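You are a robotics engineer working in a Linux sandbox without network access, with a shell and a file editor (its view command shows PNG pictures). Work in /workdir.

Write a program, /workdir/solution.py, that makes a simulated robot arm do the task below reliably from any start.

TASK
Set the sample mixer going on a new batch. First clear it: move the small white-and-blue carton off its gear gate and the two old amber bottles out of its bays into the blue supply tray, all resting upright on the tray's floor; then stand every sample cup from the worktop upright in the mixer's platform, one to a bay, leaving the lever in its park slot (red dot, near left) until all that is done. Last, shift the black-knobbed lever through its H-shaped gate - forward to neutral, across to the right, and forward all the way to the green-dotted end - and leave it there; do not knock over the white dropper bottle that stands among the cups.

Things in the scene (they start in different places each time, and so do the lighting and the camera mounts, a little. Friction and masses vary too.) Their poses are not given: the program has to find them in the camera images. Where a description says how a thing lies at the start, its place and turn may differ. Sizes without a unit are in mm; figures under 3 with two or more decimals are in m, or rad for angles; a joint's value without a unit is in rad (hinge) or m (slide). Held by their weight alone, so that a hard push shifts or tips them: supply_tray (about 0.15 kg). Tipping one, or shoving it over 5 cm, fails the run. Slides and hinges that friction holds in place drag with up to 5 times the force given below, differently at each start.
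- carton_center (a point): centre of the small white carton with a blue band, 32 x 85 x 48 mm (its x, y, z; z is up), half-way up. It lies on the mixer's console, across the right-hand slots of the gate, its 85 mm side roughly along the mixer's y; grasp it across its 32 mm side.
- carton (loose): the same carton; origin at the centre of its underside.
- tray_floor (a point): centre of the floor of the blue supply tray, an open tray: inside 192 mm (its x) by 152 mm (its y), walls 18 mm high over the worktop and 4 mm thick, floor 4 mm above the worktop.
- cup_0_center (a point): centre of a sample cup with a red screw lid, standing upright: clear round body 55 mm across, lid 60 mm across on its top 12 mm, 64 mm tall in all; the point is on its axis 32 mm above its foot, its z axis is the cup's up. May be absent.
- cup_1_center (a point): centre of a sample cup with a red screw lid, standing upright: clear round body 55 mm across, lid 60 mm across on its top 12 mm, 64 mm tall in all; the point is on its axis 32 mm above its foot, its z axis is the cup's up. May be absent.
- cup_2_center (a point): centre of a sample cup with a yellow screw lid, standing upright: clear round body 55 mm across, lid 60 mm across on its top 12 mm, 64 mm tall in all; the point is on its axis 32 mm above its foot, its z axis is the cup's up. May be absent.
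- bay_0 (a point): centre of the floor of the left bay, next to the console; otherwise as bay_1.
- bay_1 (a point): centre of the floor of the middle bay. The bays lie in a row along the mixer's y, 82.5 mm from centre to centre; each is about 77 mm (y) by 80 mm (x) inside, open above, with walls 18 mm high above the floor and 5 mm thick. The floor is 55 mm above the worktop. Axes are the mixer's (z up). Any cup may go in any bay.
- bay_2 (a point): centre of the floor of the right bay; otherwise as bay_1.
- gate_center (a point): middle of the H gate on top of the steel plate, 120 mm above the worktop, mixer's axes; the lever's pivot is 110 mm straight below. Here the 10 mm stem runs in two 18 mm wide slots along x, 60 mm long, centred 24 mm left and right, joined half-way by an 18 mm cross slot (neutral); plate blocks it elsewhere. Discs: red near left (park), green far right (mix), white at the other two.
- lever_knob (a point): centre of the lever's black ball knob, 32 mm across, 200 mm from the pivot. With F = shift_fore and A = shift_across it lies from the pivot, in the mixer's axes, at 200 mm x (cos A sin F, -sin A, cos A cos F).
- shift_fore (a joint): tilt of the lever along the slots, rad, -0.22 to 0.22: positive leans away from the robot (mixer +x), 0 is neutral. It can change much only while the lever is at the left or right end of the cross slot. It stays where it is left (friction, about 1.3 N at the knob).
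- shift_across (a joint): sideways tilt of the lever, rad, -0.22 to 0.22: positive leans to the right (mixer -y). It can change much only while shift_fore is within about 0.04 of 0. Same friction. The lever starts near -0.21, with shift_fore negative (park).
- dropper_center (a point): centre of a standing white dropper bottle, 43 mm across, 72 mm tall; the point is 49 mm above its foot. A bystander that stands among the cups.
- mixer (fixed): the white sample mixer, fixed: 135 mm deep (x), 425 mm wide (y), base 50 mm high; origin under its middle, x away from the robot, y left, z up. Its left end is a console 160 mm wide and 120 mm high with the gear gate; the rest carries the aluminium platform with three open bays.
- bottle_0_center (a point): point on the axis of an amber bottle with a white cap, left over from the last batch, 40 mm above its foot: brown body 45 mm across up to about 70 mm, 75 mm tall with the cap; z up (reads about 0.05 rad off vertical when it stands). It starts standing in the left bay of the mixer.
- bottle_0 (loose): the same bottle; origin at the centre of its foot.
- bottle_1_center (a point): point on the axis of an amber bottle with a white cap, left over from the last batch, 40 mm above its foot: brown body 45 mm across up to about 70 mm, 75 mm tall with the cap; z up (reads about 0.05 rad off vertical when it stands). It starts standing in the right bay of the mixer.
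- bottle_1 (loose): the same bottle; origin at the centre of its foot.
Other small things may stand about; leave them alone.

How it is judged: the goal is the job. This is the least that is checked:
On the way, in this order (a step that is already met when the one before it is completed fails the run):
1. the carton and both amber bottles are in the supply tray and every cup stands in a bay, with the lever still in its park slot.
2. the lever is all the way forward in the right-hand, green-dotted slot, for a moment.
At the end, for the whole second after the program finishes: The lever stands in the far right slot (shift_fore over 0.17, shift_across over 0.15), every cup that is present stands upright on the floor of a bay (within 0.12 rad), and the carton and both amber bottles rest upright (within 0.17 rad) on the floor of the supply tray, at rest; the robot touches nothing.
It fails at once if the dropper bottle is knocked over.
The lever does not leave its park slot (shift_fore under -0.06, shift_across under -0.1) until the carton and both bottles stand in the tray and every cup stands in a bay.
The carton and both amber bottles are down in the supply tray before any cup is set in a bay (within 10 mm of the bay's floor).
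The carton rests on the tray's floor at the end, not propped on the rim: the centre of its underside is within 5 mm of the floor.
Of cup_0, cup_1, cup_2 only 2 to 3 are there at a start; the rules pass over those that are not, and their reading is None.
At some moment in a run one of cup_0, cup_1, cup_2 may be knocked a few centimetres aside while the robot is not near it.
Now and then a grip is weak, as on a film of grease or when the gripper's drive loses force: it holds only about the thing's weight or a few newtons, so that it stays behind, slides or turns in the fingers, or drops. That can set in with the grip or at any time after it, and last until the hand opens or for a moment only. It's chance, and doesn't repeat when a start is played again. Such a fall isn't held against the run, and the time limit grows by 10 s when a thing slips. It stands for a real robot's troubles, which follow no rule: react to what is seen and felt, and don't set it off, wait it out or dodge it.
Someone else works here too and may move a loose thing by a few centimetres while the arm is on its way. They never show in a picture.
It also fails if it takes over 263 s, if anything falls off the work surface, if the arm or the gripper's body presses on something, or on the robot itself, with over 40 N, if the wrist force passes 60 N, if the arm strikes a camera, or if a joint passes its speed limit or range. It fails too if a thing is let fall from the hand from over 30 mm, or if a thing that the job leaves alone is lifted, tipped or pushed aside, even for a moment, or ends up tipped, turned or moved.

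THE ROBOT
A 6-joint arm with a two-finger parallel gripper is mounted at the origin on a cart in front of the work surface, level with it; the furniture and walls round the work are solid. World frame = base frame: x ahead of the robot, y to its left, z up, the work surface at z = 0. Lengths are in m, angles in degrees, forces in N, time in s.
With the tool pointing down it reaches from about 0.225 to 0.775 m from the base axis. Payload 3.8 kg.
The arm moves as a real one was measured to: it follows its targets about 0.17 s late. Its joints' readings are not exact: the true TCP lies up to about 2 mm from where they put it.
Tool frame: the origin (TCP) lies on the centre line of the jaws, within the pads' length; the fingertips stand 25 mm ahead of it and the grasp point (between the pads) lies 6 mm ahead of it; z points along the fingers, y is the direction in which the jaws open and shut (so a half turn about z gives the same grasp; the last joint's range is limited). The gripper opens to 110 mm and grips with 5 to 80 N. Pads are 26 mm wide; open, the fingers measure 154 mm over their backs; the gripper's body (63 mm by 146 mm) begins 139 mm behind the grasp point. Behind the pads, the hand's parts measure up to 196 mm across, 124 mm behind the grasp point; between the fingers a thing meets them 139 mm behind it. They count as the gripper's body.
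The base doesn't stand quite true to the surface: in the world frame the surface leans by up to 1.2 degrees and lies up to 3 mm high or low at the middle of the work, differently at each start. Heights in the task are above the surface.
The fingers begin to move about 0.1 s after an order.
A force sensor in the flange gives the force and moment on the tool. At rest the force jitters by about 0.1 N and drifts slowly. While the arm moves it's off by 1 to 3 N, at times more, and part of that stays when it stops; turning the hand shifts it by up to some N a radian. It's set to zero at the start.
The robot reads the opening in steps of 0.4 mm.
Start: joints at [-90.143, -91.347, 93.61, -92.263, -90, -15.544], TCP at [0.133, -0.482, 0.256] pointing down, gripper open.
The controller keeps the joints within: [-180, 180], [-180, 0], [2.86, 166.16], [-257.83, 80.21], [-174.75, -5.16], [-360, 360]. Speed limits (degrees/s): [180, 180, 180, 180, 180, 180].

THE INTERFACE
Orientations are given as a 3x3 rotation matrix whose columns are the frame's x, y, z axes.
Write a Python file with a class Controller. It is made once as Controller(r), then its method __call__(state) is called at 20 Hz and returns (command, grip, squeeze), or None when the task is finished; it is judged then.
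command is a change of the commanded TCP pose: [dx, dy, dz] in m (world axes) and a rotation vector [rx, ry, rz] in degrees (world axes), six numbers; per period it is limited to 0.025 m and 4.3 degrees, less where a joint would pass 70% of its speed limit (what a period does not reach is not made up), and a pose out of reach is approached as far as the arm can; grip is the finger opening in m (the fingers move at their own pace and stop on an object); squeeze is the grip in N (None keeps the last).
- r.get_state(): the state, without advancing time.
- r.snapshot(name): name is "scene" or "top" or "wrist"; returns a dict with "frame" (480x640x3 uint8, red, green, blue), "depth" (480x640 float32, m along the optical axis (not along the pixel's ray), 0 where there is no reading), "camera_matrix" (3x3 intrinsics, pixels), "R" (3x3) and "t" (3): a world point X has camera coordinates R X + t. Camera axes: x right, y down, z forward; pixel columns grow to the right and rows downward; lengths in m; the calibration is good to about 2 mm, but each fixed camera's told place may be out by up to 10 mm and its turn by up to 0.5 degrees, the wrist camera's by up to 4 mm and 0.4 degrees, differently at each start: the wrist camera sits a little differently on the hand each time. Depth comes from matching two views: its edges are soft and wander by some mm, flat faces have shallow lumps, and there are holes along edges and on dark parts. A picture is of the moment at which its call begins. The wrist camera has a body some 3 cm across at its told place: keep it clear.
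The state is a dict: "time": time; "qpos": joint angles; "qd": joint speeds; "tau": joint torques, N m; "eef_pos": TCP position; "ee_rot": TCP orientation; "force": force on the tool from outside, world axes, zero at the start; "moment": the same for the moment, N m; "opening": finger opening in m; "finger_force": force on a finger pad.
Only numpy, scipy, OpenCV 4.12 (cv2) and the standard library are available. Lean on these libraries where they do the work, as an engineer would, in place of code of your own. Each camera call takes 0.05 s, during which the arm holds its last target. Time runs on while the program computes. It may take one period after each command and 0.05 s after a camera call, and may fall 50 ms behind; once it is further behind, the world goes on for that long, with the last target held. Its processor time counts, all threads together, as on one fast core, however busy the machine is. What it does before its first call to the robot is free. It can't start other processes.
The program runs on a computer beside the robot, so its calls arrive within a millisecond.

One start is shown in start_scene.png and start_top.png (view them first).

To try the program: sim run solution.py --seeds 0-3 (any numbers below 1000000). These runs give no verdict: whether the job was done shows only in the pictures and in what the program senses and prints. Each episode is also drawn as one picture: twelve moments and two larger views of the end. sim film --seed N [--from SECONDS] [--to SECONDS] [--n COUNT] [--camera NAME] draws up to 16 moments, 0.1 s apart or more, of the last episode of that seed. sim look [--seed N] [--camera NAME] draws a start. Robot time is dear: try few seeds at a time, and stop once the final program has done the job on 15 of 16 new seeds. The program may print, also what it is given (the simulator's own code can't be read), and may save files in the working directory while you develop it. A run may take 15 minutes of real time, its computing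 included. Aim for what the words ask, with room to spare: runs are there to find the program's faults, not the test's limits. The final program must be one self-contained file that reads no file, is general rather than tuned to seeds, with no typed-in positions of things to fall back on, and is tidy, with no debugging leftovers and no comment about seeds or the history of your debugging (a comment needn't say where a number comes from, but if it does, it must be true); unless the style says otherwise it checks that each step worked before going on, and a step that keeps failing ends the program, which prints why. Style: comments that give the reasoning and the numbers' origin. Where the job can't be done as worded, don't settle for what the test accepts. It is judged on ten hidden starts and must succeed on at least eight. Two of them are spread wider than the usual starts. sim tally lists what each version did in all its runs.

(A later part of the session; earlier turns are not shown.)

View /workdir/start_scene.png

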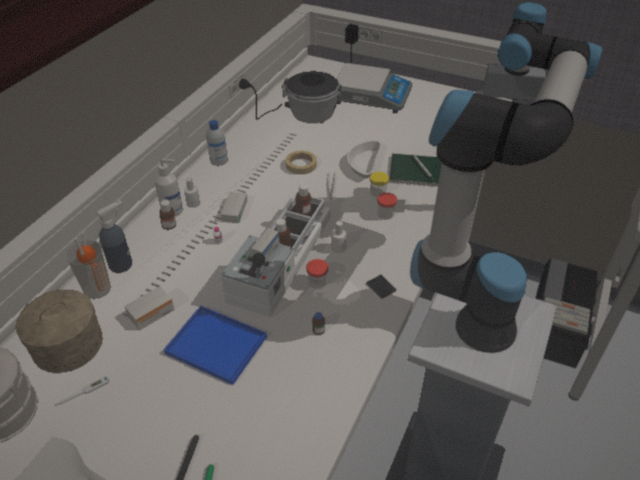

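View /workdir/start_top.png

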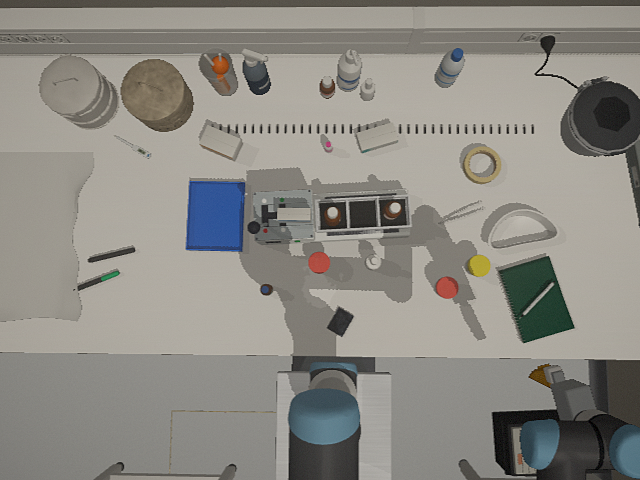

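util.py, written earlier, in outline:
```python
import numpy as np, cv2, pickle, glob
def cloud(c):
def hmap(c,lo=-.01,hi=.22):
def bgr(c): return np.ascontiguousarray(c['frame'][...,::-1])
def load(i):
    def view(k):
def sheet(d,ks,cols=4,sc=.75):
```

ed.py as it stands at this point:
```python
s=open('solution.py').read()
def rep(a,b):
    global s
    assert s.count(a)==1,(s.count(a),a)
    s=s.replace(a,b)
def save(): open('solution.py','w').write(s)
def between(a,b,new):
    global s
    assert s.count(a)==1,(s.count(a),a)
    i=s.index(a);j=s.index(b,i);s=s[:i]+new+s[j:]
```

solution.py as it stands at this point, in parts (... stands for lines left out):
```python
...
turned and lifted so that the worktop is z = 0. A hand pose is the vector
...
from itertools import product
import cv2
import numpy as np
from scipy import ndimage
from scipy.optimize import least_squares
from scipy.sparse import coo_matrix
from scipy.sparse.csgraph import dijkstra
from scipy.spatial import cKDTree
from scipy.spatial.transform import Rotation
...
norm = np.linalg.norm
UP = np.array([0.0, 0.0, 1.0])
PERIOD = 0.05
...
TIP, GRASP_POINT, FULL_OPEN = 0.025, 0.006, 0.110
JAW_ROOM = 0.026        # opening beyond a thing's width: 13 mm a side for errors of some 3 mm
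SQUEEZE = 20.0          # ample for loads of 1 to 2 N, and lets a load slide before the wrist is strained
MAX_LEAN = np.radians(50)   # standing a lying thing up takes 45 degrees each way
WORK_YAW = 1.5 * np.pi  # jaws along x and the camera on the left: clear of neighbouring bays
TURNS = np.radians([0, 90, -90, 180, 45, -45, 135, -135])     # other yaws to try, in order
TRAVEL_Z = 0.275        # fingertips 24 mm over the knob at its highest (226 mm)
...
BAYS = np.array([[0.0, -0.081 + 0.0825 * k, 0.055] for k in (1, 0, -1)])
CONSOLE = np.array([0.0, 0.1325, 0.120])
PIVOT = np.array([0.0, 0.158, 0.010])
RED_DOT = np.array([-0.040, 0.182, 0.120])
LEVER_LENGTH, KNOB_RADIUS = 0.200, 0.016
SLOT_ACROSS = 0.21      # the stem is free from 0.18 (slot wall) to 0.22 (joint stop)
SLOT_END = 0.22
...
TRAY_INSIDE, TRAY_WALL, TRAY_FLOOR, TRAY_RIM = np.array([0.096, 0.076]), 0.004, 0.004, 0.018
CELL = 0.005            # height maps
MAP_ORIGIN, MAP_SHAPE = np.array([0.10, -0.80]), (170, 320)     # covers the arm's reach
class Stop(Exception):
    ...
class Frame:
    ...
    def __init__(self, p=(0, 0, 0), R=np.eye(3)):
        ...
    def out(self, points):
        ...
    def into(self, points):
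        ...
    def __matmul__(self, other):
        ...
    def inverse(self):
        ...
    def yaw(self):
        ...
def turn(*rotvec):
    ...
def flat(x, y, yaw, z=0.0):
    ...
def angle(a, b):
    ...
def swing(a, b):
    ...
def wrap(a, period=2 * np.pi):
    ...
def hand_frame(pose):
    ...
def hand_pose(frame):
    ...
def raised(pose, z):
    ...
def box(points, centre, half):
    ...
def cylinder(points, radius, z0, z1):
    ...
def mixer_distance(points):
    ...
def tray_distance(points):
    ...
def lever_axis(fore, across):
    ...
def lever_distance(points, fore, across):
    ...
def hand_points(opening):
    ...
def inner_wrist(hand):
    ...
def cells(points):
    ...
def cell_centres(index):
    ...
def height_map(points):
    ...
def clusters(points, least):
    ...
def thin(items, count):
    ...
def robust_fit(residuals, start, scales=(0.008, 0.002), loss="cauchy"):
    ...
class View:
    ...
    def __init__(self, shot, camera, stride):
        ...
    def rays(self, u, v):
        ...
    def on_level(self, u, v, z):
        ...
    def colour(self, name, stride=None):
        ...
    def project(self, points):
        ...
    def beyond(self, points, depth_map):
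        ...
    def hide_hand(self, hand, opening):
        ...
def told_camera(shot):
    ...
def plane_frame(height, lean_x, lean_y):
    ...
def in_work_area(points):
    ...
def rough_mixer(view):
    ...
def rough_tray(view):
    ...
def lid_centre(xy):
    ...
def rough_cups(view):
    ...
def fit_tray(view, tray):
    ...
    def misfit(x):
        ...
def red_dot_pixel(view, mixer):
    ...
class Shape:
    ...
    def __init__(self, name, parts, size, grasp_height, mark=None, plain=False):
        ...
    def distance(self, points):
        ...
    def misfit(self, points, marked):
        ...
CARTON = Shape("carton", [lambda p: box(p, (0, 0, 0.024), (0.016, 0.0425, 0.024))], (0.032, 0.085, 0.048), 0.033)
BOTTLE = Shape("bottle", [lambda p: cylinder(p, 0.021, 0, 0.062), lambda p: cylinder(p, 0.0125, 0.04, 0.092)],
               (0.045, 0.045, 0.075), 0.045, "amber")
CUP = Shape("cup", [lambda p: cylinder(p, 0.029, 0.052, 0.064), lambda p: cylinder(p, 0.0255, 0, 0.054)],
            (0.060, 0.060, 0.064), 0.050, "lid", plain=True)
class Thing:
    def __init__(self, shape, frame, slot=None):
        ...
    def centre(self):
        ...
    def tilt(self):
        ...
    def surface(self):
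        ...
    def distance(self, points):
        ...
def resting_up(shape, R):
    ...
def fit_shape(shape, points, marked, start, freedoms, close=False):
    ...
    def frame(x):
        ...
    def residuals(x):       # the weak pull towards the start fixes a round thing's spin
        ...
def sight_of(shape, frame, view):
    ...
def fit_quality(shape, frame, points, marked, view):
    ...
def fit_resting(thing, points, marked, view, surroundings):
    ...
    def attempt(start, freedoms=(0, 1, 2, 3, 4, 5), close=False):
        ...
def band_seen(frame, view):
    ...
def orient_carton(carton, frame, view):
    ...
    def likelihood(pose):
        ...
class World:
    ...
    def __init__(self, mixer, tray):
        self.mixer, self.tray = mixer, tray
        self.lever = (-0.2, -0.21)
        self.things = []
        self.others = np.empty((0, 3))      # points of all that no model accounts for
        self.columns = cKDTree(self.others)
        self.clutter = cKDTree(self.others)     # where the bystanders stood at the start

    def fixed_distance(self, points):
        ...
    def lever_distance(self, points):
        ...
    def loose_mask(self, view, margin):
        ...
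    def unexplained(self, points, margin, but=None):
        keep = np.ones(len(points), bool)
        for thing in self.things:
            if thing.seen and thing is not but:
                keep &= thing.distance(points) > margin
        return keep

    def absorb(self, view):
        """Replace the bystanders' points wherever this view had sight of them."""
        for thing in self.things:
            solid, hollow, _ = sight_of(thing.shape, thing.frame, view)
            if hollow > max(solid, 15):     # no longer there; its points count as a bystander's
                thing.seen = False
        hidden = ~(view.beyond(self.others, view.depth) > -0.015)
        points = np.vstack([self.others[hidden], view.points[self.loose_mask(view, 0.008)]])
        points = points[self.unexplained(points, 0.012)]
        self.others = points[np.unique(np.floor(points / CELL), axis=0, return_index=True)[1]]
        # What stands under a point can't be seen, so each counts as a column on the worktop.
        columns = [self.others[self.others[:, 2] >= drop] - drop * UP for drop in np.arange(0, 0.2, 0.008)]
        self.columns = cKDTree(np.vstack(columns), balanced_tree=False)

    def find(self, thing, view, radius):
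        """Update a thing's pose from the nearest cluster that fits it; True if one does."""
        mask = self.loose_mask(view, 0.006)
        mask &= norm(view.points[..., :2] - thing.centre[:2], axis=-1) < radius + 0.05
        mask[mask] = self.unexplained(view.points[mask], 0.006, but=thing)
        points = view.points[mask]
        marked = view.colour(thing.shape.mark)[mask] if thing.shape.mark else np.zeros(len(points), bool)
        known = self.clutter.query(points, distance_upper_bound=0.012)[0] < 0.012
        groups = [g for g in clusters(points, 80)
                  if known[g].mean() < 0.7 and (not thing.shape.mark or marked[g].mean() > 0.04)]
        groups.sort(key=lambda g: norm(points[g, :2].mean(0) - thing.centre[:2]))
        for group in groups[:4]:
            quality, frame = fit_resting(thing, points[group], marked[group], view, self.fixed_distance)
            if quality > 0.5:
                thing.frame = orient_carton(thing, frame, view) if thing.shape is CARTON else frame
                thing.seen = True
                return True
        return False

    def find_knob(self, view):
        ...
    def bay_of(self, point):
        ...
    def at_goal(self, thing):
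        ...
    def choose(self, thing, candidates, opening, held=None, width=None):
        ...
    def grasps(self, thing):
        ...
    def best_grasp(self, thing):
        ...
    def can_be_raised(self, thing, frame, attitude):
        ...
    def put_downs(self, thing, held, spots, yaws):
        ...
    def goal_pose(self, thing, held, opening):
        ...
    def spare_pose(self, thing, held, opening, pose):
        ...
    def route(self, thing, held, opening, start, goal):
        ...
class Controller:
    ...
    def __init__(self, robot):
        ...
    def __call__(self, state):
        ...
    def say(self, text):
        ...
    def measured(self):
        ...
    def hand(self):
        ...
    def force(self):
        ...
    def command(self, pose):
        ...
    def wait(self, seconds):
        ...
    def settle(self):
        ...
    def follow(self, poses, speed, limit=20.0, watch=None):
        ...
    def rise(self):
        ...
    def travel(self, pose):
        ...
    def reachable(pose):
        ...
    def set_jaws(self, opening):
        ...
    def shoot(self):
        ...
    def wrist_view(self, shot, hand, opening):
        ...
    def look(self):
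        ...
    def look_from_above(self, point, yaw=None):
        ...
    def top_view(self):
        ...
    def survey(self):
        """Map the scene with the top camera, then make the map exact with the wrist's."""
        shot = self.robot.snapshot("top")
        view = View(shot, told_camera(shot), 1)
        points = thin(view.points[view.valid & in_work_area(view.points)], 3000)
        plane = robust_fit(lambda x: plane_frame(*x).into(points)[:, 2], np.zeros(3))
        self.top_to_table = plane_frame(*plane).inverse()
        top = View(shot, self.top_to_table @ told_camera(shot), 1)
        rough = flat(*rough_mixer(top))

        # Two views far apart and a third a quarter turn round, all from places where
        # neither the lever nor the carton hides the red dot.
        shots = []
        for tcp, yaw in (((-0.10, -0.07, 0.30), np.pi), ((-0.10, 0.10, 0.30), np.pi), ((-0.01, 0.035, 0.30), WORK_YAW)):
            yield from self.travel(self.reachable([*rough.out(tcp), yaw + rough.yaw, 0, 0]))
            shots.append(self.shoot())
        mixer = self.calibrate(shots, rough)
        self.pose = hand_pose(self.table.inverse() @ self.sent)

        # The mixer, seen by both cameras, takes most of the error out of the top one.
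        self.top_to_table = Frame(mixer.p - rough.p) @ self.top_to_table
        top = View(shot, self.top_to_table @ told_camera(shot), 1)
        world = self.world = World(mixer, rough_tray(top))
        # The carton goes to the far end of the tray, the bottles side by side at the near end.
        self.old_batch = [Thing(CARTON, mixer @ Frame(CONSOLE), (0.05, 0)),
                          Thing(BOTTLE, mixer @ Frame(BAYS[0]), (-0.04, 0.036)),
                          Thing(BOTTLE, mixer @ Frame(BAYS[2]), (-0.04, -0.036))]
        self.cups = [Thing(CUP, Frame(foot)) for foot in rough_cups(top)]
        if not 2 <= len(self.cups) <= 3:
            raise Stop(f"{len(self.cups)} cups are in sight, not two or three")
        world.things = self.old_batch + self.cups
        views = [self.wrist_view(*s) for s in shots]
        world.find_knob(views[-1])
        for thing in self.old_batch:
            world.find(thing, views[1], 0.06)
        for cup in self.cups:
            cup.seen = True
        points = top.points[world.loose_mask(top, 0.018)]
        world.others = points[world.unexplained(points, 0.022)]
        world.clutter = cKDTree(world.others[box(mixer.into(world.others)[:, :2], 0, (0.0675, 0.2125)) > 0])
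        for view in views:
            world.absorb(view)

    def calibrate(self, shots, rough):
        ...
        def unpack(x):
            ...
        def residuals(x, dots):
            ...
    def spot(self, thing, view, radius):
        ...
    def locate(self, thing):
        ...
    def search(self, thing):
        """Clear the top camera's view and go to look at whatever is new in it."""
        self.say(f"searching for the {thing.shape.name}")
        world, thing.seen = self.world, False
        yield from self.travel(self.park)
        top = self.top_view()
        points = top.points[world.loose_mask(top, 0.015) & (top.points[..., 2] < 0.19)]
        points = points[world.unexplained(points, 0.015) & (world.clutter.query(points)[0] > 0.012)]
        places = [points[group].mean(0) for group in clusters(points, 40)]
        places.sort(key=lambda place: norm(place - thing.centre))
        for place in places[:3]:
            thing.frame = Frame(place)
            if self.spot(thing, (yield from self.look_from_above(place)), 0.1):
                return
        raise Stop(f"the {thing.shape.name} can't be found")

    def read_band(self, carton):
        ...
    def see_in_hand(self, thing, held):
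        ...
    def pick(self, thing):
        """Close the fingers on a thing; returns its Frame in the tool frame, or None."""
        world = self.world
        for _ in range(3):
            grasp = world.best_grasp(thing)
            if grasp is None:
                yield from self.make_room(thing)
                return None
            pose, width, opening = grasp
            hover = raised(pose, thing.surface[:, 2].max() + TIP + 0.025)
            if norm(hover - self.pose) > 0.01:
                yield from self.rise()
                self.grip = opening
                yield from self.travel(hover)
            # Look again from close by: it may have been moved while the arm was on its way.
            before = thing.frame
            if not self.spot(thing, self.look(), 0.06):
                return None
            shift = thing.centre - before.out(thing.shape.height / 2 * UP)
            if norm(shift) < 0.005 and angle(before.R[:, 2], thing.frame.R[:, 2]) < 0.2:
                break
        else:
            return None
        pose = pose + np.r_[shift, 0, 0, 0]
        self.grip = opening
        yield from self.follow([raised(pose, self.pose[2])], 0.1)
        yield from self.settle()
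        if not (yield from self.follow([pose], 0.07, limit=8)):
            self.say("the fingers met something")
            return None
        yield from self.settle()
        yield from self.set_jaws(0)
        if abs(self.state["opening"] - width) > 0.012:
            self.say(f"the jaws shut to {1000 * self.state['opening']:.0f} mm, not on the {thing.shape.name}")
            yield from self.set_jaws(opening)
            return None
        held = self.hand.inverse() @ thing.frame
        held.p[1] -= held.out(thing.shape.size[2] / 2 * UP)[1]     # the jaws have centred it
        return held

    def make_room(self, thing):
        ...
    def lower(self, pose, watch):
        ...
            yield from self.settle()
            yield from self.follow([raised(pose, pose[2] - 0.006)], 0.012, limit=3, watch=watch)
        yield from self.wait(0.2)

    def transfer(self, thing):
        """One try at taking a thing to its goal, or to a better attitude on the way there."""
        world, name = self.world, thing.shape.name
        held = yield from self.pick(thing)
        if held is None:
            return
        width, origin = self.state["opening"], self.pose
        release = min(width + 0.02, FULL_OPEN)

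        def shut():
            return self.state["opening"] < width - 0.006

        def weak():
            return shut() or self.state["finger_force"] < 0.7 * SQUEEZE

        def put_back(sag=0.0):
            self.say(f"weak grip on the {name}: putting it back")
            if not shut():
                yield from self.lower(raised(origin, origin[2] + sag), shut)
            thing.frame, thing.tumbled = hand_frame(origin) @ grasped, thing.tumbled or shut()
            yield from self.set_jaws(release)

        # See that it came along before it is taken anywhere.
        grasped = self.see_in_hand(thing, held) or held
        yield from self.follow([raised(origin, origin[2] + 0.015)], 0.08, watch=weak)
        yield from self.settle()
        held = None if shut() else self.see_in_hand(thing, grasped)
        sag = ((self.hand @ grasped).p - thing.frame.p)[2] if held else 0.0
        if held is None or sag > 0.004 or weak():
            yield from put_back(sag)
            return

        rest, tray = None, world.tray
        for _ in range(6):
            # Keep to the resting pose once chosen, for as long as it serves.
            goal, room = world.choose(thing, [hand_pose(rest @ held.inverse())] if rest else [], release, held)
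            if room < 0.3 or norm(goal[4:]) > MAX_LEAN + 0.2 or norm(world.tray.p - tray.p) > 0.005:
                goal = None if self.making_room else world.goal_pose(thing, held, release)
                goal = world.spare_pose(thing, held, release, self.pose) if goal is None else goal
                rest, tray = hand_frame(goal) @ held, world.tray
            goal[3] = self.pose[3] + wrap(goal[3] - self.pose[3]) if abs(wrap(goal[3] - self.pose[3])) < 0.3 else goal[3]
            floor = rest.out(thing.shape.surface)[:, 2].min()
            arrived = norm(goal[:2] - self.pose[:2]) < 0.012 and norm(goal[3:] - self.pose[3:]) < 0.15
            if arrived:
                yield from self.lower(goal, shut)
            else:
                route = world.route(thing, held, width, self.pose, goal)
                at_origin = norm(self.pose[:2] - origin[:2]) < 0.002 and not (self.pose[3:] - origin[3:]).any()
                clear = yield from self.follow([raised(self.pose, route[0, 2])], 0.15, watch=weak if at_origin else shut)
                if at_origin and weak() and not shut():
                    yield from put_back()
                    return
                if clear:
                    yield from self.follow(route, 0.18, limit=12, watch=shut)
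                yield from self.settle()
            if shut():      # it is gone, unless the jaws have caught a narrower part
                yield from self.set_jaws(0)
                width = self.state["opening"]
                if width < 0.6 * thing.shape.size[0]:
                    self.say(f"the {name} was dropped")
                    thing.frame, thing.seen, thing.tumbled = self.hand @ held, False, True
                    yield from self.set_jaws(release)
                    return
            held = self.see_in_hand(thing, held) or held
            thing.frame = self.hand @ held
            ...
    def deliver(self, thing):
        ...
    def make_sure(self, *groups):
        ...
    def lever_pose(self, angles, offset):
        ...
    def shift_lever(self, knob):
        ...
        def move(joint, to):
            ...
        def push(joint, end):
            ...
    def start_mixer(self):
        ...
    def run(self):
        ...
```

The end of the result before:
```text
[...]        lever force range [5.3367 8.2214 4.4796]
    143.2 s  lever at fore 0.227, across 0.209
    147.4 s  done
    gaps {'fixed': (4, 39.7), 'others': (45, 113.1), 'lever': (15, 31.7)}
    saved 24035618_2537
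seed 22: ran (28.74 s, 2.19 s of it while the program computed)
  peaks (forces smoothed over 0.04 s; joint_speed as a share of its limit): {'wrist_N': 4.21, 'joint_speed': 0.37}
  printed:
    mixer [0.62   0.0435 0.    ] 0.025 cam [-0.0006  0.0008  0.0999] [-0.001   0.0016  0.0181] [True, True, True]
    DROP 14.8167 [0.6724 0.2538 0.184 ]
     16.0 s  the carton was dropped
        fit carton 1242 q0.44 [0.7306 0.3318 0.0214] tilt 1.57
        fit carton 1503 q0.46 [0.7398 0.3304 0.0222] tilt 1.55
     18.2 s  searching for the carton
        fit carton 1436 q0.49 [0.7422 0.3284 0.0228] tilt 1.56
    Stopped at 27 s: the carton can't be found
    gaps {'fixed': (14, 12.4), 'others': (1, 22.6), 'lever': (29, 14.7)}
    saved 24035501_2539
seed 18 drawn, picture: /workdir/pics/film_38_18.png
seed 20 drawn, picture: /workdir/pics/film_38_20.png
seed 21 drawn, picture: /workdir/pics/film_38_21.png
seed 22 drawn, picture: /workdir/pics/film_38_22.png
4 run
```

```bash
cd /workdir; python3 -c "
from util import *
d,C,W,view=load('24035368');L=d['log'];print(L[(L[:,0]>91.5)&(L[:,0]<93)][::2,[0,3,6,7,8]]);print(L[(L[:,0]>100.5)&(L[:,0]<102)][::2,[0,3,6,7,8]]);ks=between(d,88,103)+between(d,130,134);sheet(d,ks,4,.75)
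d,C,W,view=load('24035501');m=cv2.imread('m.png');a=cv2.resize(bgr(d['shots'][between(d,17,19)[0]]),(480,360));m[-360:,-480:]=a;cv2.imwrite('m.png',m)
"
```

View /workdir/m.png

```text
[[91.5417  0.1243 -0.1784  0.058   0.    ]
 [91.6417  0.1176 -0.101   0.058   0.    ]
 [91.7417  0.1108 -0.0648  0.058   0.    ]
 [91.8417  0.1041 -0.0677  0.058   0.    ]
 [91.9417  0.0973 -0.394   0.058   0.    ]
 [92.0417  0.0917 -0.6826  0.058   0.    ]
 [92.1417  0.0893  0.1719  0.058   0.    ]
 [92.2417  0.0885  0.2014  0.058   0.    ]
 [92.3417  0.0883 -0.272   0.058   0.    ]
 [92.4417  0.0883  0.0615  0.0416 19.998 ]
 [92.5417  0.0882  0.0566  0.0416 19.9982]
 [92.6917  0.0882 -0.2539  0.0424  3.9788]
 [92.8417  0.0886  0.0433  0.0428  3.6696]
 [92.9417  0.0884  0.0976  0.0428  3.6689]]
[[100.55     0.1238  -0.5332   0.058    0.    ]
 [100.65     0.117   -0.4948   0.058    0.    ]
 [100.75     0.1101  -0.6999   0.058    0.    ]
 [100.85     0.1032  -0.9682   0.058    0.    ]
 [100.95     0.0975  -1.0966   0.058    0.    ]
 [101.05     0.0951  -1.1168   0.058    0.    ]
 [101.15     0.0943  -0.8971   0.058    0.    ]
 [101.25     0.0941  -0.7578   0.058    0.    ]
 [101.35     0.094   -1.5462   0.0405  20.0026]
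 [101.45     0.0939  -1.212    0.0405  19.9905]
 [101.6      0.094   -1.0115   0.0432   2.514 ]
 [101.75     0.0944  -0.4551   0.0432   2.2674]
 [101.85     0.0941  -0.3253   0.0432   2.2661]
 [101.95     0.094   -0.0792   0.0432   2.2662]]
```

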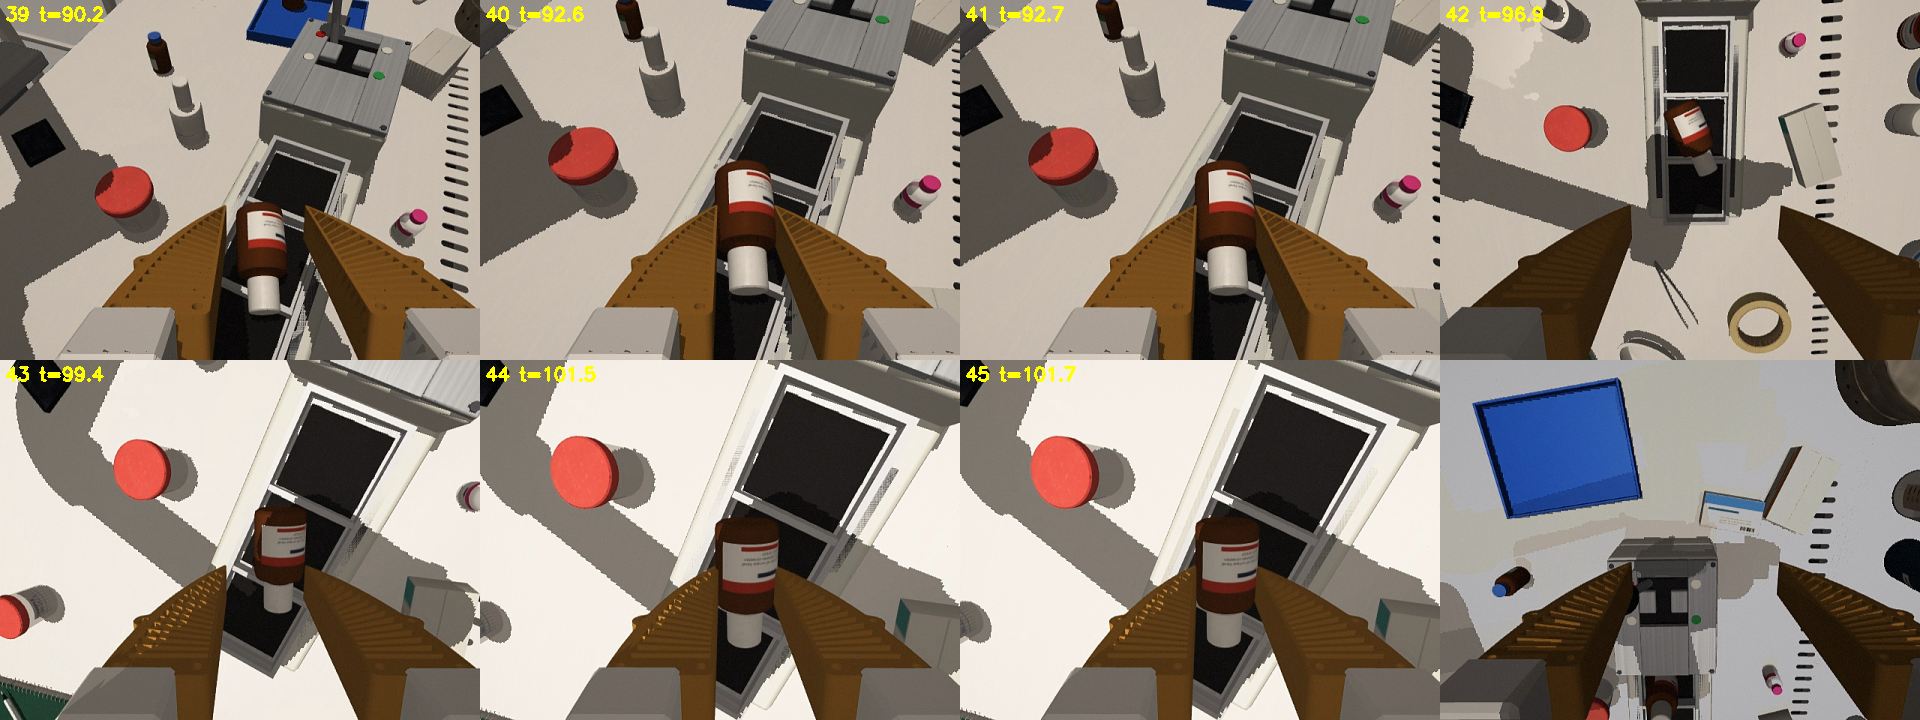

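```bash
cd /workdir; python3 - <<'E'
from ed import *
rep("        self.clutter = cKDTree(self.others)     # where the bystanders stood at the start\n","        self.clutter = np.zeros(MAP_SHAPE)  # heights of the bystanders at the start\n")
rep("        world.clutter = cKDTree(world.others[box(mixer.into(world.others)[:, :2], 0, (0.0675, 0.2125)) > 0])\n",
"        beside_mixer = box(mixer.into(world.others)[:, :2], 0, (0.0675, 0.2125)) > 0\n        world.clutter = ndimage.maximum_filter(height_map(world.others[beside_mixer]), 3)\n")
between('        known = self.clutter.query','        groups.sort(','''        # Bystanders can look like the job's things, and a thing may have come to lie against one.
        known = self.is_clutter(points)
        groups = [g if known[g].mean() < 0.15 else g[~known[g]] for g in clusters(points, 80) if known[g].mean() < 0.75]
        groups = [g for g in groups if len(g) >= 80 and (not thing.shape.mark or marked[g].mean() > 0.04)]
''')
rep("(world.clutter.query(points)[0] > 0.012)]","~world.is_clutter(points)]")
rep('''    def absorb(self, view):''','''    def is_clutter(self, points):
        heights = self.clutter[cells(points)]
        return (heights > 0) & (points[:, 2] < heights + 0.025)     # the top camera rounds peaks off

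    def absorb(self, view):''')
rep("        return held\n\n    def make_room","        return held, opening\n\n    def make_room")
rep("returns its Frame in the tool frame, or None.","returns (its Frame in the tool frame, a safe opening) or None.")
rep('''        held = yield from self.pick(thing)
        if held is None:
            return
        width, origin = self.state["opening"], self.pose
        release = min(width + 0.02, FULL_OPEN)
''','''        picked = yield from self.pick(thing)
        if picked is None:
            return
        width, origin = self.state["opening"], self.pose
        held, release = picked[0], min(picked[1], width + 0.02)
''')
rep('''        sag = ((self.hand @ grasped).p - thing.frame.p)[2] if held else 0.0
''','''        sag = (Thing(thing.shape, self.hand @ grasped).centre - thing.centre)[2] if held else 0.0
''')
save()
E
cat solution.py | sed -n 1,700p
```

```bash
cd /workdir; sed -n '440,900p' solution.py
```

```bash
cd /workdir; sed -n '900,$p' solution.py
```

```text
"""Clear the sample mixer, load the cups and shift its lever to "mix".

The top camera gives a rough map; the wrist camera, calibrated on the mixer, gives the
poses that are acted on. Each thing goes round one loop - find it, grasp it, carry it,
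set it down, find it again - until it is seen standing at its goal, so a thing that was
moved, left behind, dropped or toppled is dealt with by the same code as any other.

Everything is in metres, radians and newtons, in the *table frame*: the base frame
turned and lifted so that the worktop is z = 0. A hand pose is the vector
(x, y, z, yaw, lean_x, lean_y): pointing down with the tool's x at `yaw`, then leaned by
a horizontal rotation vector. Sizes are the task's unless a comment says "measured".
"""
from itertools import product

import cv2
import numpy as np
from scipy import ndimage
from scipy.optimize import least_squares
from scipy.sparse import coo_matrix
from scipy.sparse.csgraph import dijkstra
from scipy.spatial import cKDTree
from scipy.spatial.transform import Rotation

cv2.setNumThreads(1)
norm = np.linalg.norm
UP = np.array([0.0, 0.0, 1.0])
PERIOD = 0.05

# Hand, along the tool's z from the TCP.
TIP, GRASP_POINT, FULL_OPEN = 0.025, 0.006, 0.110
JAW_ROOM = 0.026        # opening beyond a thing's width: 13 mm a side for errors of some 3 mm
SQUEEZE = 20.0          # ample for loads of 1 to 2 N, and lets a load slide before the wrist is strained
MAX_LEAN = np.radians(50)   # standing a lying thing up takes 45 degrees each way
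WORK_YAW = 1.5 * np.pi  # jaws along x and the camera on the left: clear of neighbouring bays
TURNS = np.radians([0, 90, -90, 180, 45, -45, 135, -135])     # other yaws to try, in order
TRAVEL_Z = 0.275        # fingertips 24 mm over the knob at its highest (226 mm)

# Mixer, in its own frame. The y of the gate and of the middle bay, and the red dot's
# place, are measured from wrist pictures.
BAYS = np.array([[0.0, -0.081 + 0.0825 * k, 0.055] for k in (1, 0, -1)])
CONSOLE = np.array([0.0, 0.1325, 0.120])
PIVOT = np.array([0.0, 0.158, 0.010])
RED_DOT = np.array([-0.040, 0.182, 0.120])
LEVER_LENGTH, KNOB_RADIUS = 0.200, 0.016
SLOT_ACROSS = 0.21      # the stem is free from 0.18 (slot wall) to 0.22 (joint stop)
SLOT_END = 0.22

# Tray, in its own frame.
TRAY_INSIDE, TRAY_WALL, TRAY_FLOOR, TRAY_RIM = np.array([0.096, 0.076]), 0.004, 0.004, 0.018

CELL = 0.005            # height maps
MAP_ORIGIN, MAP_SHAPE = np.array([0.10, -0.80]), (170, 320)     # covers the arm's reach


class Stop(Exception):
    """A step keeps failing; the message says which."""


# ---------------------------------------------------------------- geometry

class Frame:
    """A rigid pose: `out` maps local points to the parent frame, `into` maps back."""

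    def __init__(self, p=(0, 0, 0), R=np.eye(3)):
        self.p, self.R = np.array(p, float), R

    def out(self, points):
        return np.asarray(points) @ self.R.T + self.p

    def into(self, points):
        return (np.asarray(points) - self.p) @ self.R

    def __matmul__(self, other):
        return Frame(self.out(other.p), self.R @ other.R)

    def inverse(self):
        return Frame(-self.p @ self.R, self.R.T)

    @property
    def yaw(self):
        return np.arctan2(self.R[1, 0], self.R[0, 0])


def turn(*rotvec):
    return cv2.Rodrigues(np.array(rotvec, float))[0]


def flat(x, y, yaw, z=0.0):
    return Frame((x, y, z), turn(0, 0, yaw))


def angle(a, b):
    return np.arctan2(norm(np.cross(a, b)), np.dot(a, b))


def swing(a, b):
    """Rotation vector of the shortest turn from direction a to direction b."""
    axis = np.cross(a, b)
    return axis / max(norm(axis), 1e-9) * angle(a, b)


def wrap(a, period=2 * np.pi):
    return (a + period / 2) % period - period / 2


def hand_frame(pose):
    return Frame(pose[:3], turn(pose[4], pose[5], 0) @ turn(0, 0, pose[3]) @ np.diag([1, -1, -1]))


def hand_pose(frame):
    """Inverse of hand_frame. Yaw is kept in 45..405 degrees, well inside joint 6's range."""
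    lean = swing(-UP, frame.R[:, 2])
    yaw = Frame(R=turn(*-lean) @ frame.R).yaw
    return np.r_[frame.p, (yaw - np.pi / 4) % (2 * np.pi) + np.pi / 4, lean[:2]]


def raised(pose, z):
    return np.r_[pose[:2], z, pose[3:]]


def box(points, centre, half):
    """Signed distance to a box."""
    d = np.abs(points - centre) - half
    return norm(np.maximum(d, 0), axis=-1) + np.minimum(d.max(-1), 0)


def cylinder(points, radius, z0, z1):
    """Signed distance to a cylinder on the z axis."""
    rz = np.stack([np.hypot(points[..., 0], points[..., 1]), points[..., 2]], -1)
    return box(rz, (0, (z0 + z1) / 2), (radius, (z1 - z0) / 2))


def mixer_distance(points):
    in_row = np.abs(points - BAYS[1])
    in_row[..., 1] = np.minimum(in_row[..., 1], np.abs(in_row[..., 1] - 0.0825))
    bays = box(in_row[..., :2], 0, (0.040, 0.03875))
    platform = box(points, (0, BAYS[1, 1], 0.0365), (0.045, 0.126, 0.0365))
    platform = np.maximum(platform, -np.maximum(bays, BAYS[1, 2] - points[..., 2]))
    base = box(points, (0, 0, 0), (0.0675, 0.2125, 0.050))
    console = box(points, (0, CONSOLE[1], 0), (0.066, 0.079, CONSOLE[2]))
    return np.minimum(np.minimum(base, console), platform)


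def tray_distance(points):
    outside = box(points, 0, np.r_[TRAY_INSIDE + TRAY_WALL, TRAY_RIM])
    hollow = np.maximum(box(points[..., :2], 0, TRAY_INSIDE), TRAY_FLOOR - points[..., 2])
    return np.maximum(outside, -hollow)


def lever_axis(fore, across):
    return np.array([np.cos(across) * np.sin(fore), -np.sin(across), np.cos(across) * np.cos(fore)])


def lever_distance(points, fore, across):
    axis, v = lever_axis(fore, across), points - PIVOT
    stem = norm(v - np.clip(v @ axis, 0, LEVER_LENGTH)[..., None] * axis, axis=-1) - 0.008
    return np.minimum(stem, norm(v - LEVER_LENGTH * axis, axis=-1) - KNOB_RADIUS)


def hand_points(opening):
    """Points on the outside of the hand, in the tool frame.

    The fingers thicken from the tip to 22 mm behind the pads and 43 mm at the root. The
    camera's place is the told one; the wrist is taken as 100 mm across.
    """
    fingers = [(x, side * (opening / 2 + share * np.interp(-z, (-TIP, 0.012, 0.06), (0.006, 0.022, 0.043))), z)
               for z in np.linspace(TIP, -0.11, 16) for x in (-0.013, 0, 0.013)
               for side in (-1, 1) for share in (0, 0.5, 1)]
    body = product((-0.032, 0, 0.032), np.linspace(-0.098, 0.098, 15), (-0.118, -0.16, -0.2))
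    camera = product((-0.105, -0.085, -0.06), (-0.025, 0, 0.025), (-0.175, -0.215))
    wrist = product((-0.05, 0.05), (-0.03, 0.03), (-0.25, -0.3, -0.35))
    return np.array([*fingers, *body, *camera, *wrist])


def inner_wrist(hand):
    """Centre of joint 4 for a hand Frame, and whether the arm reaches it.

    The link lengths are a UR5e's, which the start pose agrees with. The elbow is kept
    bent: 0.80 of the 0.817 m that the upper arm and forearm span.
    """
    joint5 = hand.out((0, 0, -0.316))
    radius = norm(joint5[:2])
    base = np.arctan2(joint5[1], joint5[0]) - np.arcsin(min(0.1333 / radius, 1))
    shoulder_axis = np.array([-np.sin(base), np.cos(base), 0])
    link = np.cross(shoulder_axis, hand.R[:, 2])
    joint4 = joint5 + 0.0997 * link / norm(link)
    span = norm(joint4 - 0.1333 * shoulder_axis - 0.1625 * UP)
    return joint4, radius > 0.27 and 0.25 < span < 0.80


def cells(points):
    index = np.floor((np.asarray(points)[..., :2] - MAP_ORIGIN) / CELL).astype(int)
    return tuple(np.moveaxis(np.clip(index, 0, np.array(MAP_SHAPE) - 1), -1, 0))


def cell_centres(index):
    return MAP_ORIGIN + (np.asarray(index) + 0.5) * CELL


def height_map(points):
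    heights = np.zeros(MAP_SHAPE, np.float32)
    np.maximum.at(heights, cells(points), points[:, 2])
    return heights


def clusters(points, least):
    """Index arrays of the groups of at least `least` points that adjoin in plan."""
    labels = ndimage.label(height_map(points) > 0, np.ones((3, 3)))[0][cells(points)]
    return [np.flatnonzero(labels == k) for k in np.flatnonzero(np.bincount(labels) >= least)]


def thin(items, count):
    return items[np.linspace(0, len(items) - 1, min(count, len(items))).astype(int)]


def robust_fit(residuals, start, scales=(0.008, 0.002), loss="cauchy"):
    """Least squares that first pulls in from afar, then heeds little but the close points."""
    for scale in scales:
        start = least_squares(lambda x: residuals(x) / scale, start, loss=loss, x_scale="jac",
                              ftol=1e-4, max_nfev=20).x
    return start


# ---------------------------------------------------------------- pictures

class View:
    """One picture as points in the table frame, with the colour classes the job needs."""

    def __init__(self, shot, camera, stride):
        self.camera, self.K, self.depth = camera, shot["camera_matrix"], shot["depth"]
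        self.hsv = cv2.cvtColor(shot["frame"], cv2.COLOR_RGB2HSV)
        self.stride = stride
        # Soft depth edges leave points hanging in the air between near and far: drop them.
        kernel = np.ones((3, 3), np.uint8)
        nearest = cv2.erode(np.where(self.depth > 0, self.depth, np.float32(9)), kernel)
        self.nearest = cv2.erode(nearest, kernel)
        smooth = (self.depth > 0) & (cv2.dilate(self.depth, kernel) - nearest < 0.03 * self.depth)
        self.valid = smooth[::stride, ::stride]
        v, u = np.mgrid[:self.depth.shape[0]:stride, :self.depth.shape[1]:stride]
        self.points = camera.out(self.rays(u, v) * self.depth[::stride, ::stride, None])

    def rays(self, u, v):
        K = self.K
        return np.stack([(u - K[0, 2]) / K[0, 0], (v - K[1, 2]) / K[1, 1], np.ones(np.shape(u))], -1)

    def on_level(self, u, v, z):
        """Where the rays of pixels meet the level z: colour edges are sharper than depth's."""
        rays = self.rays(u, v) @ self.camera.R.T
        return self.camera.p + rays * (z - self.camera.p[2]) / rays[..., 2:]

    def colour(self, name, stride=None):
        """Hue and saturation only, as shadows and lighting change the brightness a lot."""
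        step = stride or self.stride
        hue, saturation, value = np.moveaxis(self.hsv[::step, ::step], -1, 0)
        red = (hue < 7) | (hue > 168)
        # Glare washes amber out to a saturation of 60; white in warm light stays under 55.
        # The carton's band measures 104 in hue, the tray 110.
        hues, least = {"red": (red, 90), "lid": (red | ((hue > 18) & (hue < 40)), 90),
                       "amber": (red | (hue < 20), 60), "blue": ((hue > 98) & (hue < 125), 90),
                       "band": ((hue > 95) & (hue < 108), 60)}[name]
        return hues & (saturation > least) & (value > 20)

    def project(self, points):
        """Pixel indices of points, their depths, and which of them are in the picture."""
        local = self.camera.into(points)
        pixel = local @ self.K.T
        vu = np.rint(pixel[:, 1::-1] / np.maximum(pixel[:, 2:], 1e-3)).astype(int)
        clipped = np.clip(vu, 0, np.array(self.depth.shape) - 1)
        return tuple(clipped.T), local[:, 2], np.all(vu == clipped, axis=1)

    def beyond(self, points, depth_map):
        """How far behind each point the camera saw a surface; NaN where it can't tell."""
        pixels, depth, inside = self.project(points)
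        return np.where(inside & (self.depth[pixels] > 0), depth_map[pixels] - depth, np.nan)

    def hide_hand(self, hand, opening):
        x, y, z = np.moveaxis(hand.into(self.points), -1, 0)
        across = np.abs(y) - opening / 2
        fingers = (np.abs(x) < 0.024) & (across > -0.005) & (across < 0.055) & (z < TIP + 0.008)
        self.valid = self.valid & ~ndimage.binary_dilation(fingers | ((z < -0.085) & self.valid), iterations=2)


def told_camera(shot):
    return Frame(shot["t"], shot["R"]).inverse()


def plane_frame(height, lean_x, lean_y):
    return Frame((0, 0, height), turn(lean_x, lean_y, 0))


def in_work_area(points):
    """Over the worktop and within the arm's reach."""
    return (points[..., 0] > 0.22) & (norm(points[..., :2], axis=-1) < 0.86) & (points[..., 2] > -0.04)


def rough_mixer(view):
    """(x, y, yaw) of the mixer, by matching its height profile to the top camera's map."""
    heights = height_map(view.points[view.valid & in_work_area(view.points)])
    heights = np.minimum(cv2.morphologyEx(heights, cv2.MORPH_CLOSE, np.ones((3, 3))), CONSOLE[2])
    margin = 48     # cells: half the mixer's length and a little more
    heights = np.pad(heights, margin).astype(np.float32)
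    grid = np.moveaxis(np.mgrid[-margin:margin + 1, -margin:margin + 1], 0, -1) * CELL
    best = (np.inf,)
    for yaw in np.radians(np.arange(-45, 46, 3)):
        local = grid @ turn(0, 0, yaw)[:2, :2]
        outline = box(local, 0, (0.0675, 0.2125))
        model = np.where(outline > 0, 0, np.where(local[..., 1] > 0.0525, CONSOLE[2], 0.06))
        misfit = cv2.matchTemplate(heights, model.astype(np.float32), cv2.TM_SQDIFF,
                                   mask=(outline < 0.02).astype(np.float32))
        index = np.unravel_index(misfit.argmin(), misfit.shape)
        best = min(best, (misfit[index], *cell_centres(index), yaw))
    return np.array(best[1:])


def rough_tray(view):
    points = view.points[view.valid & view.colour("blue") & in_work_area(view.points)]
    points = points[(points[:, 2] > -0.02) & (points[:, 2] < 0.04)] * (1, 1, 0) + TRAY_RIM * UP
    groups = clusters(points, 1000)     # the whole tray is some 4000 pixels
    if not groups:
        raise Stop("the supply tray is not in the top camera's picture")
    centre, size, degrees = cv2.minAreaRect(points[max(groups, key=len), :2].astype(np.float32))
    return flat(*centre, wrap(np.radians(degrees + 90 * (size[0] < size[1])), np.pi))


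def lid_centre(xy):
    """Middle of the fullest lid-sized disc of points, which tells touching lids apart."""
    tree, radius = cKDTree(xy), CUP.size[0] / 2
    seeds = thin(xy, 200)
    centre = seeds[tree.query_ball_point(seeds, radius, return_length=True).argmax()]
    for _ in range(3):
        centre = xy[tree.query_ball_point(centre, radius)].mean(0)
    return centre


def rough_cups(view):
    """Foot positions of the cups: lid-coloured discs at a lid's height."""
    points = view.points[view.valid & view.colour("lid") & in_work_area(view.points)]
    xy, feet = points[np.abs(points[:, 2] - CUP.height) < 0.02, :2], []
    while len(xy):
        centre = lid_centre(xy)
        inside = norm(xy - centre, axis=1) < 0.036
        if inside.sum() < 150:      # a lid is some 380 pixels
            break
        feet.append((*centre, 0))
        xy = xy[~inside]
    return feet


def fit_tray(view, tray):
    """Refit the tray's outline to where blue meets bare worktop; None if too little shows."""
    has_depth = view.depth[::view.stride, ::view.stride] > 0
    in_front = ndimage.binary_dilation(has_depth & (view.points[..., 2] > TRAY_RIM + 0.012), iterations=4)
    rows, columns = np.indices(has_depth.shape) * view.stride
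< truncated lines 354-400 >
...p.abs(self.distance(grid)) < 0.0035]
        slope = np.stack([self.distance(grid + e) - self.distance(grid - e) for e in 1e-4 * np.eye(3)], -1)
        self.normals = slope / np.maximum(norm(slope, axis=1, keepdims=True), 1e-9)
        self.surface = grid - self.normals * self.distance(grid)[:, None]
        self.height = self.surface[:, 2].max()      # as the camera sees it

    def distance(self, points):
        return np.min([part(points) for part in self.parts], axis=0)

    def misfit(self, points, marked):
        distances = [part(points) for part in self.parts]
        return np.where(marked, distances[0], np.min(distances[1:] if self.plain else distances, axis=0))


# Grasp heights keep the fingertips, 19 mm lower, over the bay walls and level with the
# tray's rim. The parts' radii and the bottle's heights are measured from wrist pictures:
# the bottle looks 92 mm tall, though the fingers feel about the task's 75.
CARTON = Shape("carton", [lambda p: box(p, (0, 0, 0.024), (0.016, 0.0425, 0.024))], (0.032, 0.085, 0.048), 0.033)
BOTTLE = Shape("bottle", [lambda p: cylinder(p, 0.021, 0, 0.062), lambda p: cylinder(p, 0.0125, 0.04, 0.092)],
               (0.045, 0.045, 0.075), 0.045, "amber")
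CUP = Shape("cup", [lambda p: cylinder(p, 0.029, 0.052, 0.064), lambda p: cylinder(p, 0.0255, 0, 0.054)],
            (0.060, 0.060, 0.064), 0.050, "lid", plain=True)


class Thing:
    def __init__(self, shape, frame, slot=None):
        self.shape, self.frame = shape, frame
        self.slot = slot        # where in the tray it should go, if there is room
        self.seen = False       # False while `frame` is only a guess
        self.tumbled = False    # it fell, and which end is its top hasn't been seen since

    @property
    def centre(self):
        return self.frame.out(self.shape.height / 2 * UP)

    @property
    def tilt(self):
        return angle(self.frame.R[:, 2], UP)

    @property
    def surface(self):
        return self.frame.out(self.shape.surface)

    def distance(self, points):
        return self.shape.distance(self.frame.into(points))


def resting_up(shape, R):
    """How a thing held at R (in the tool frame) gets set down: (attitude, direction to turn up).

    The hand can lean so far and no more: it stands (0), else it lies (1), else it stays on
    its head (2). The 0.1 rad to spare is for things that settle a little in the grip.
    """
    axis = R[:, 2]
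    side = axis * axis[2] - UP
    sides = [side] if shape.round else [sign * R[:, k] for k in (0, 1) for sign in (1, -1)]
    for attitude, up in [(0, axis)] + [(1, side) for side in sides]:
        if norm(up) > 0.1 and angle(up, -UP) < MAX_LEAN + 0.1:
            return attitude, up
    return 2, -axis


def fit_shape(shape, points, marked, start, freedoms, close=False):
    """Fit a shape's pose from `start`.

    `freedoms` picks from 0..5: shifts along x, y, z and turns about them, round the shape's
    centre. A start known to be `close` isn't drawn away by the points of a touching neighbour.
    """
    middle = Frame(shape.height / 2 * UP)
    centre = start.out(middle.p)
    some = thin(np.arange(len(points)), 400)
    points, marked = points[some], marked[some]

    def frame(x):
        step = x @ np.eye(6)[freedoms]
        return Frame(centre + step[:3], turn(*step[3:]) @ start.R) @ middle.inverse()

    def residuals(x):       # the weak pull towards the start fixes a round thing's spin
        return np.r_[shape.misfit(frame(x).into(points), marked), 0.003 * x]

    x = np.zeros(len(freedoms))
    return frame(robust_fit(residuals, x, (0.002,), "arctan") if close else robust_fit(residuals, x))


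def sight_of(shape, frame, view):
    """Of a shape's surface points that face the camera: how many it sees, sees through, and all."""
    surface = frame.out(shape.surface)
    sight = view.camera.p - surface
    facing = np.sum(shape.normals @ frame.R.T * sight, 1) > 0.4 * norm(sight, axis=1)
    hollow = view.beyond(surface[facing], view.nearest) > 0.007     # forgives edges 2 pixels of wander
    solid = (view.beyond(surface[facing], view.depth) > -0.007) & ~hollow
    return solid.sum(), hollow.sum(), facing.sum()


def fit_quality(shape, frame, points, marked, view):
    """Near 1 if the pose explains the points and the camera doesn't see through it."""
    local = frame.into(points)
    explained = np.abs(shape.misfit(local, marked)) < 0.004
    # Points well clear of it may be a neighbour's, and count for little.
    share = np.average(explained, weights=np.where(shape.distance(local) < 0.015, 1, 0.3))
    if explained.sum() < 40 or (shape.mark and np.mean(marked[explained]) < 0.06):
        return 0.0
    solid, hollow, facing = sight_of(shape, frame, view)
    return share * solid / max(solid + hollow, 0.5 * facing, 1)


def fit_resting(thing, points, marked, view, surroundings):
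    """(quality, Frame) of a thing in a cluster: upright if that fits well, else in any attitude."""
    shape = thing.shape
    crown = points[marked] if shape is CUP else points
    top = np.percentile(crown[:, 2], 95)
    crown = crown[crown[:, 2] > top - 0.008, :2].astype(np.float32)
    centre, size, degrees = cv2.minAreaRect(crown)
    centre = lid_centre(crown) if shape is CUP else centre
    across = wrap(np.radians(degrees + 90 * (size[0] > size[1])), np.pi)

    def attempt(start, freedoms=(0, 1, 2, 3, 4, 5), close=False):
        frame = fit_shape(shape, points, marked, start, list(freedoms), close)
        sunk = -surroundings(frame.out(shape.surface)).min()     # a real pose isn't inside anything
        return fit_quality(shape, frame, points, marked, view) * np.interp(sunk, (0.004, 0.012), (1, 0.3)), frame

    upright = attempt(flat(*centre, across, top - shape.height), (0, 1, 2, 5), close=shape is CUP)
    if upright[0] > 0.8:
        return upright
    if shape.round:
        attitudes = [turn(0, 0, yaw) @ turn(0, tilt, 0) for yaw in across + np.arange(4) * np.pi / 2
                     for tilt in (0.6, np.pi / 2)] + [turn(np.pi, 0, 0)]
    else:
        attitudes = [turn(0, 0, across) @ R for R in
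                     (turn(0, np.pi / 2, 0), turn(np.pi / 2, 0, 0), turn(0.5, 0, 0), turn(-0.5, 0, 0))]
    fits = [attempt(upright[1]), attempt(thing.frame, close=True)]
    for R in attitudes:
        surface = shape.surface @ R.T
        fits.append(attempt(Frame(np.r_[points[:, :2].mean(0) - surface[:, :2].mean(0), top - surface[:, 2].max()], R)))
    best = max(fits, key=lambda fit: fit[0])
    return best if best[0] > upright[0] + 0.07 else upright


def band_seen(frame, view):
    """Whether the carton's band is where this pose puts it; None if that side is out of sight.

    The band runs along the top 12 mm of one long side, the one that faces the robot at the start.
    """
    strip = frame.out([(-0.016, y, 0.041) for y in np.linspace(-0.035, 0.035, 21)])
    pixels, _, inside = view.project(strip)
    if not inside.all() or angle(-frame.R[:, 0], view.camera.p - strip[10]) > 1.2:
        return None
    return view.colour("band", 1)[pixels].mean() > 0.3


def orient_carton(carton, frame, view):
    """Of the four poses that fill the same box, the one the carton is most likely in.

    It tumbles about its long side sooner than end over end; after a fall the band decides.
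    """
    middle = Frame(CARTON.height / 2 * UP)
    poses = [frame @ middle @ Frame(R=np.diag(signs)) @ middle.inverse()
             for signs in ((1, 1, 1), (-1, -1, 1), (-1, 1, -1), (1, -1, -1))]

    def likelihood(pose):
        band = band_seen(pose, view) if carton.tumbled else None
        return np.sum(pose.R * carton.frame.R, axis=0) @ (0, 1, 0.5) + (0 if band is None else 10 if band else -10)

    best = max(poses, key=likelihood)
    carton.tumbled = carton.tumbled and not band_seen(best, view)
    return best


class World:
    """What is known of the scene: models of the job's things and points for all else."""

    def __init__(self, mixer, tray):
        self.mixer, self.tray = mixer, tray
        self.lever = (-0.2, -0.21)
        self.things = []
        self.others = np.empty((0, 3))      # points of all that no model accounts for
        self.columns = cKDTree(self.others)
        self.clutter = np.zeros(MAP_SHAPE)  # heights of the bystanders at the start

    def fixed_distance(self, points):
        return np.min([points[..., 2], mixer_distance(self.mixer.into(points)),
                       tray_distance(self.tray.into(points))], axis=0)

    def lever_distance(self, points):
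        return lever_distance(self.mixer.into(points), *self.lever)

    def loose_mask(self, view, margin):
        """Pixels that show neither worktop, mixer, lever nor tray."""
        mask = view.valid & (view.points[..., 2] > margin) & in_work_area(view.points)
        points = view.points[mask]
        mask[mask] = np.minimum(self.fixed_distance(points), self.lever_distance(points)) > margin
        return cv2.morphologyEx(mask.astype(np.uint8), cv2.MORPH_OPEN, np.ones((2, 2)), anchor=(0, 0)).astype(bool) & mask

    def unexplained(self, points, margin, but=None):
        keep = np.ones(len(points), bool)
        for thing in self.things:
            if thing.seen and thing is not but:
                keep &= thing.distance(points) > margin
        return keep

    def is_clutter(self, points):
        heights = self.clutter[cells(points)]
        return (heights > 0) & (points[:, 2] < heights + 0.025)     # the top camera rounds peaks off

    def absorb(self, view):
        """Replace the bystanders' points wherever this view had sight of them."""
        for thing in self.things:
            solid, hollow, _ = sight_of(thing.shape, thing.frame, view)
            if hollow > max(solid, 15):     # no longer there; its points count as a bystander's
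                thing.seen = False
        hidden = ~(view.beyond(self.others, view.depth) > -0.015)
        points = np.vstack([self.others[hidden], view.points[self.loose_mask(view, 0.008)]])
        points = points[self.unexplained(points, 0.012)]
        self.others = points[np.unique(np.floor(points / CELL), axis=0, return_index=True)[1]]
        # What stands under a point can't be seen, so each counts as a column on the worktop.
        columns = [self.others[self.others[:, 2] >= drop] - drop * UP for drop in np.arange(0, 0.2, 0.008)]
        self.columns = cKDTree(np.vstack(columns), balanced_tree=False)

    def find(self, thing, view, radius):
        """Update a thing's pose from the nearest cluster that fits it; True if one does."""
        mask = self.loose_mask(view, 0.006)
        mask &= norm(view.points[..., :2] - thing.centre[:2], axis=-1) < radius + 0.05
        mask[mask] = self.unexplained(view.points[mask], 0.006, but=thing)
        points = view.points[mask]
        marked = view.colour(thing.shape.mark)[mask] if thing.shape.mark else np.zeros(len(points), bool)
        # Bystanders can look like the job's things, and a thing may have come to lie against one.
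        known = self.is_clutter(points)
        groups = [g if known[g].mean() < 0.15 else g[~known[g]] for g in clusters(points, 80) if known[g].mean() < 0.75]
        groups = [g for g in groups if len(g) >= 80 and (not thing.shape.mark or marked[g].mean() > 0.04)]
        groups.sort(key=lambda g: norm(points[g, :2].mean(0) - thing.centre[:2]))
        for group in groups[:4]:
            quality, frame = fit_resting(thing, points[group], marked[group], view, self.fixed_distance)
            if quality > 0.5:
                thing.frame = orient_carton(thing, frame, view) if thing.shape is CARTON else frame
                thing.seen = True
                return True
        return False

    def find_knob(self, view):
        """Update the lever's angles; returns the knob's centre, or None if it isn't seen."""
        points = view.points[view.valid & (view.points[..., 2] > 0.19)]
        points = points[box(self.mixer.into(points), PIVOT + LEVER_LENGTH * UP, (0.07, 0.07, 0.025)) < 0]
        if len(points) < 30:
            return None
        knob = robust_fit(lambda c: norm(points - c, axis=1) - KNOB_RADIUS, np.median(points, 0) - 0.012 * UP)
        x, y, z = self.mixer.into(knob) - PIVOT
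        if abs(norm((x, y, z)) - LEVER_LENGTH) > 0.01:
            return None
        self.lever = (np.arctan2(x, z), np.arctan2(-y, np.hypot(x, z)))
        return knob

    def bay_of(self, point):
        offsets = np.abs(self.mixer.into(point) - BAYS)[:, :2].max(1)
        return offsets.argmin() if offsets.min() < 0.04 else None

    def at_goal(self, thing):
        """Upright on the right floor; the limits lie inside the task's."""
        foot = thing.frame.p
        if not thing.seen or thing.tilt > 0.1:
            return False
        if thing.shape is CUP:
            return self.bay_of(foot) is not None and abs(foot[2] - BAYS[0, 2]) < 0.006
        inside = box(self.tray.into(thing.surface)[:, :2], 0, TRAY_INSIDE).max() < 0.004
        return inside and abs(foot[2] - TRAY_FLOOR) < 0.006

    def choose(self, thing, candidates, opening, held=None, width=None):
        """The first hand pose of `candidates` with room all round, else the roomiest.

        Returns (pose, room): room is 1 with 4 mm to the rigid surroundings and 12 mm to
        anything that could be knocked, and 0 or less on touching. A set-down gives the
        `held` load's Frame; a grasp gives the `width` the jaws will shut to, since they
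        mustn't catch a wall along with the thing.
        """
        neighbours = [t for t in self.things if t.seen and t is not thing]
        outline = hand_points(opening)
        if width:
            sweep = np.vstack([hand_points(between) for between in np.arange(width, opening, 0.008)])
            outline = np.vstack([outline, sweep[sweep[:, 2] > -0.015]])
        load = held.out(thin(thing.shape.surface, 200)) if held else np.empty((0, 3))
        best = (None, -np.inf)
        for pose in candidates:
            hand = hand_frame(pose)
            joint4, reachable = inner_wrist(hand)
            if not (reachable and inner_wrist(hand_frame(raised(pose, pose[2] + 0.07)))[1]):
                continue
            # The load is tested 10 mm up, where it doesn't touch its own floor.
            points = np.vstack([hand.out(outline), hand.out(load) + 0.01 * UP, joint4 - 0.07 * UP])
            room = self.fixed_distance(points).min() / 0.004
            if room <= best[1]:
                continue
            gaps = [self.columns.query(points, distance_upper_bound=0.02)[0].min() - 0.003,
                    self.lever_distance(points).min()] + [t.distance(points).min() for t in neighbours]
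            room = min(room, min(gaps) / 0.012)
            if room > best[1]:
                best = (pose, room)
            if room >= 1:
                break
        return best

    def grasps(self, thing):
        """Hand poses that grasp a thing, as a list of (attitude after, jaw width, poses), best first.
```

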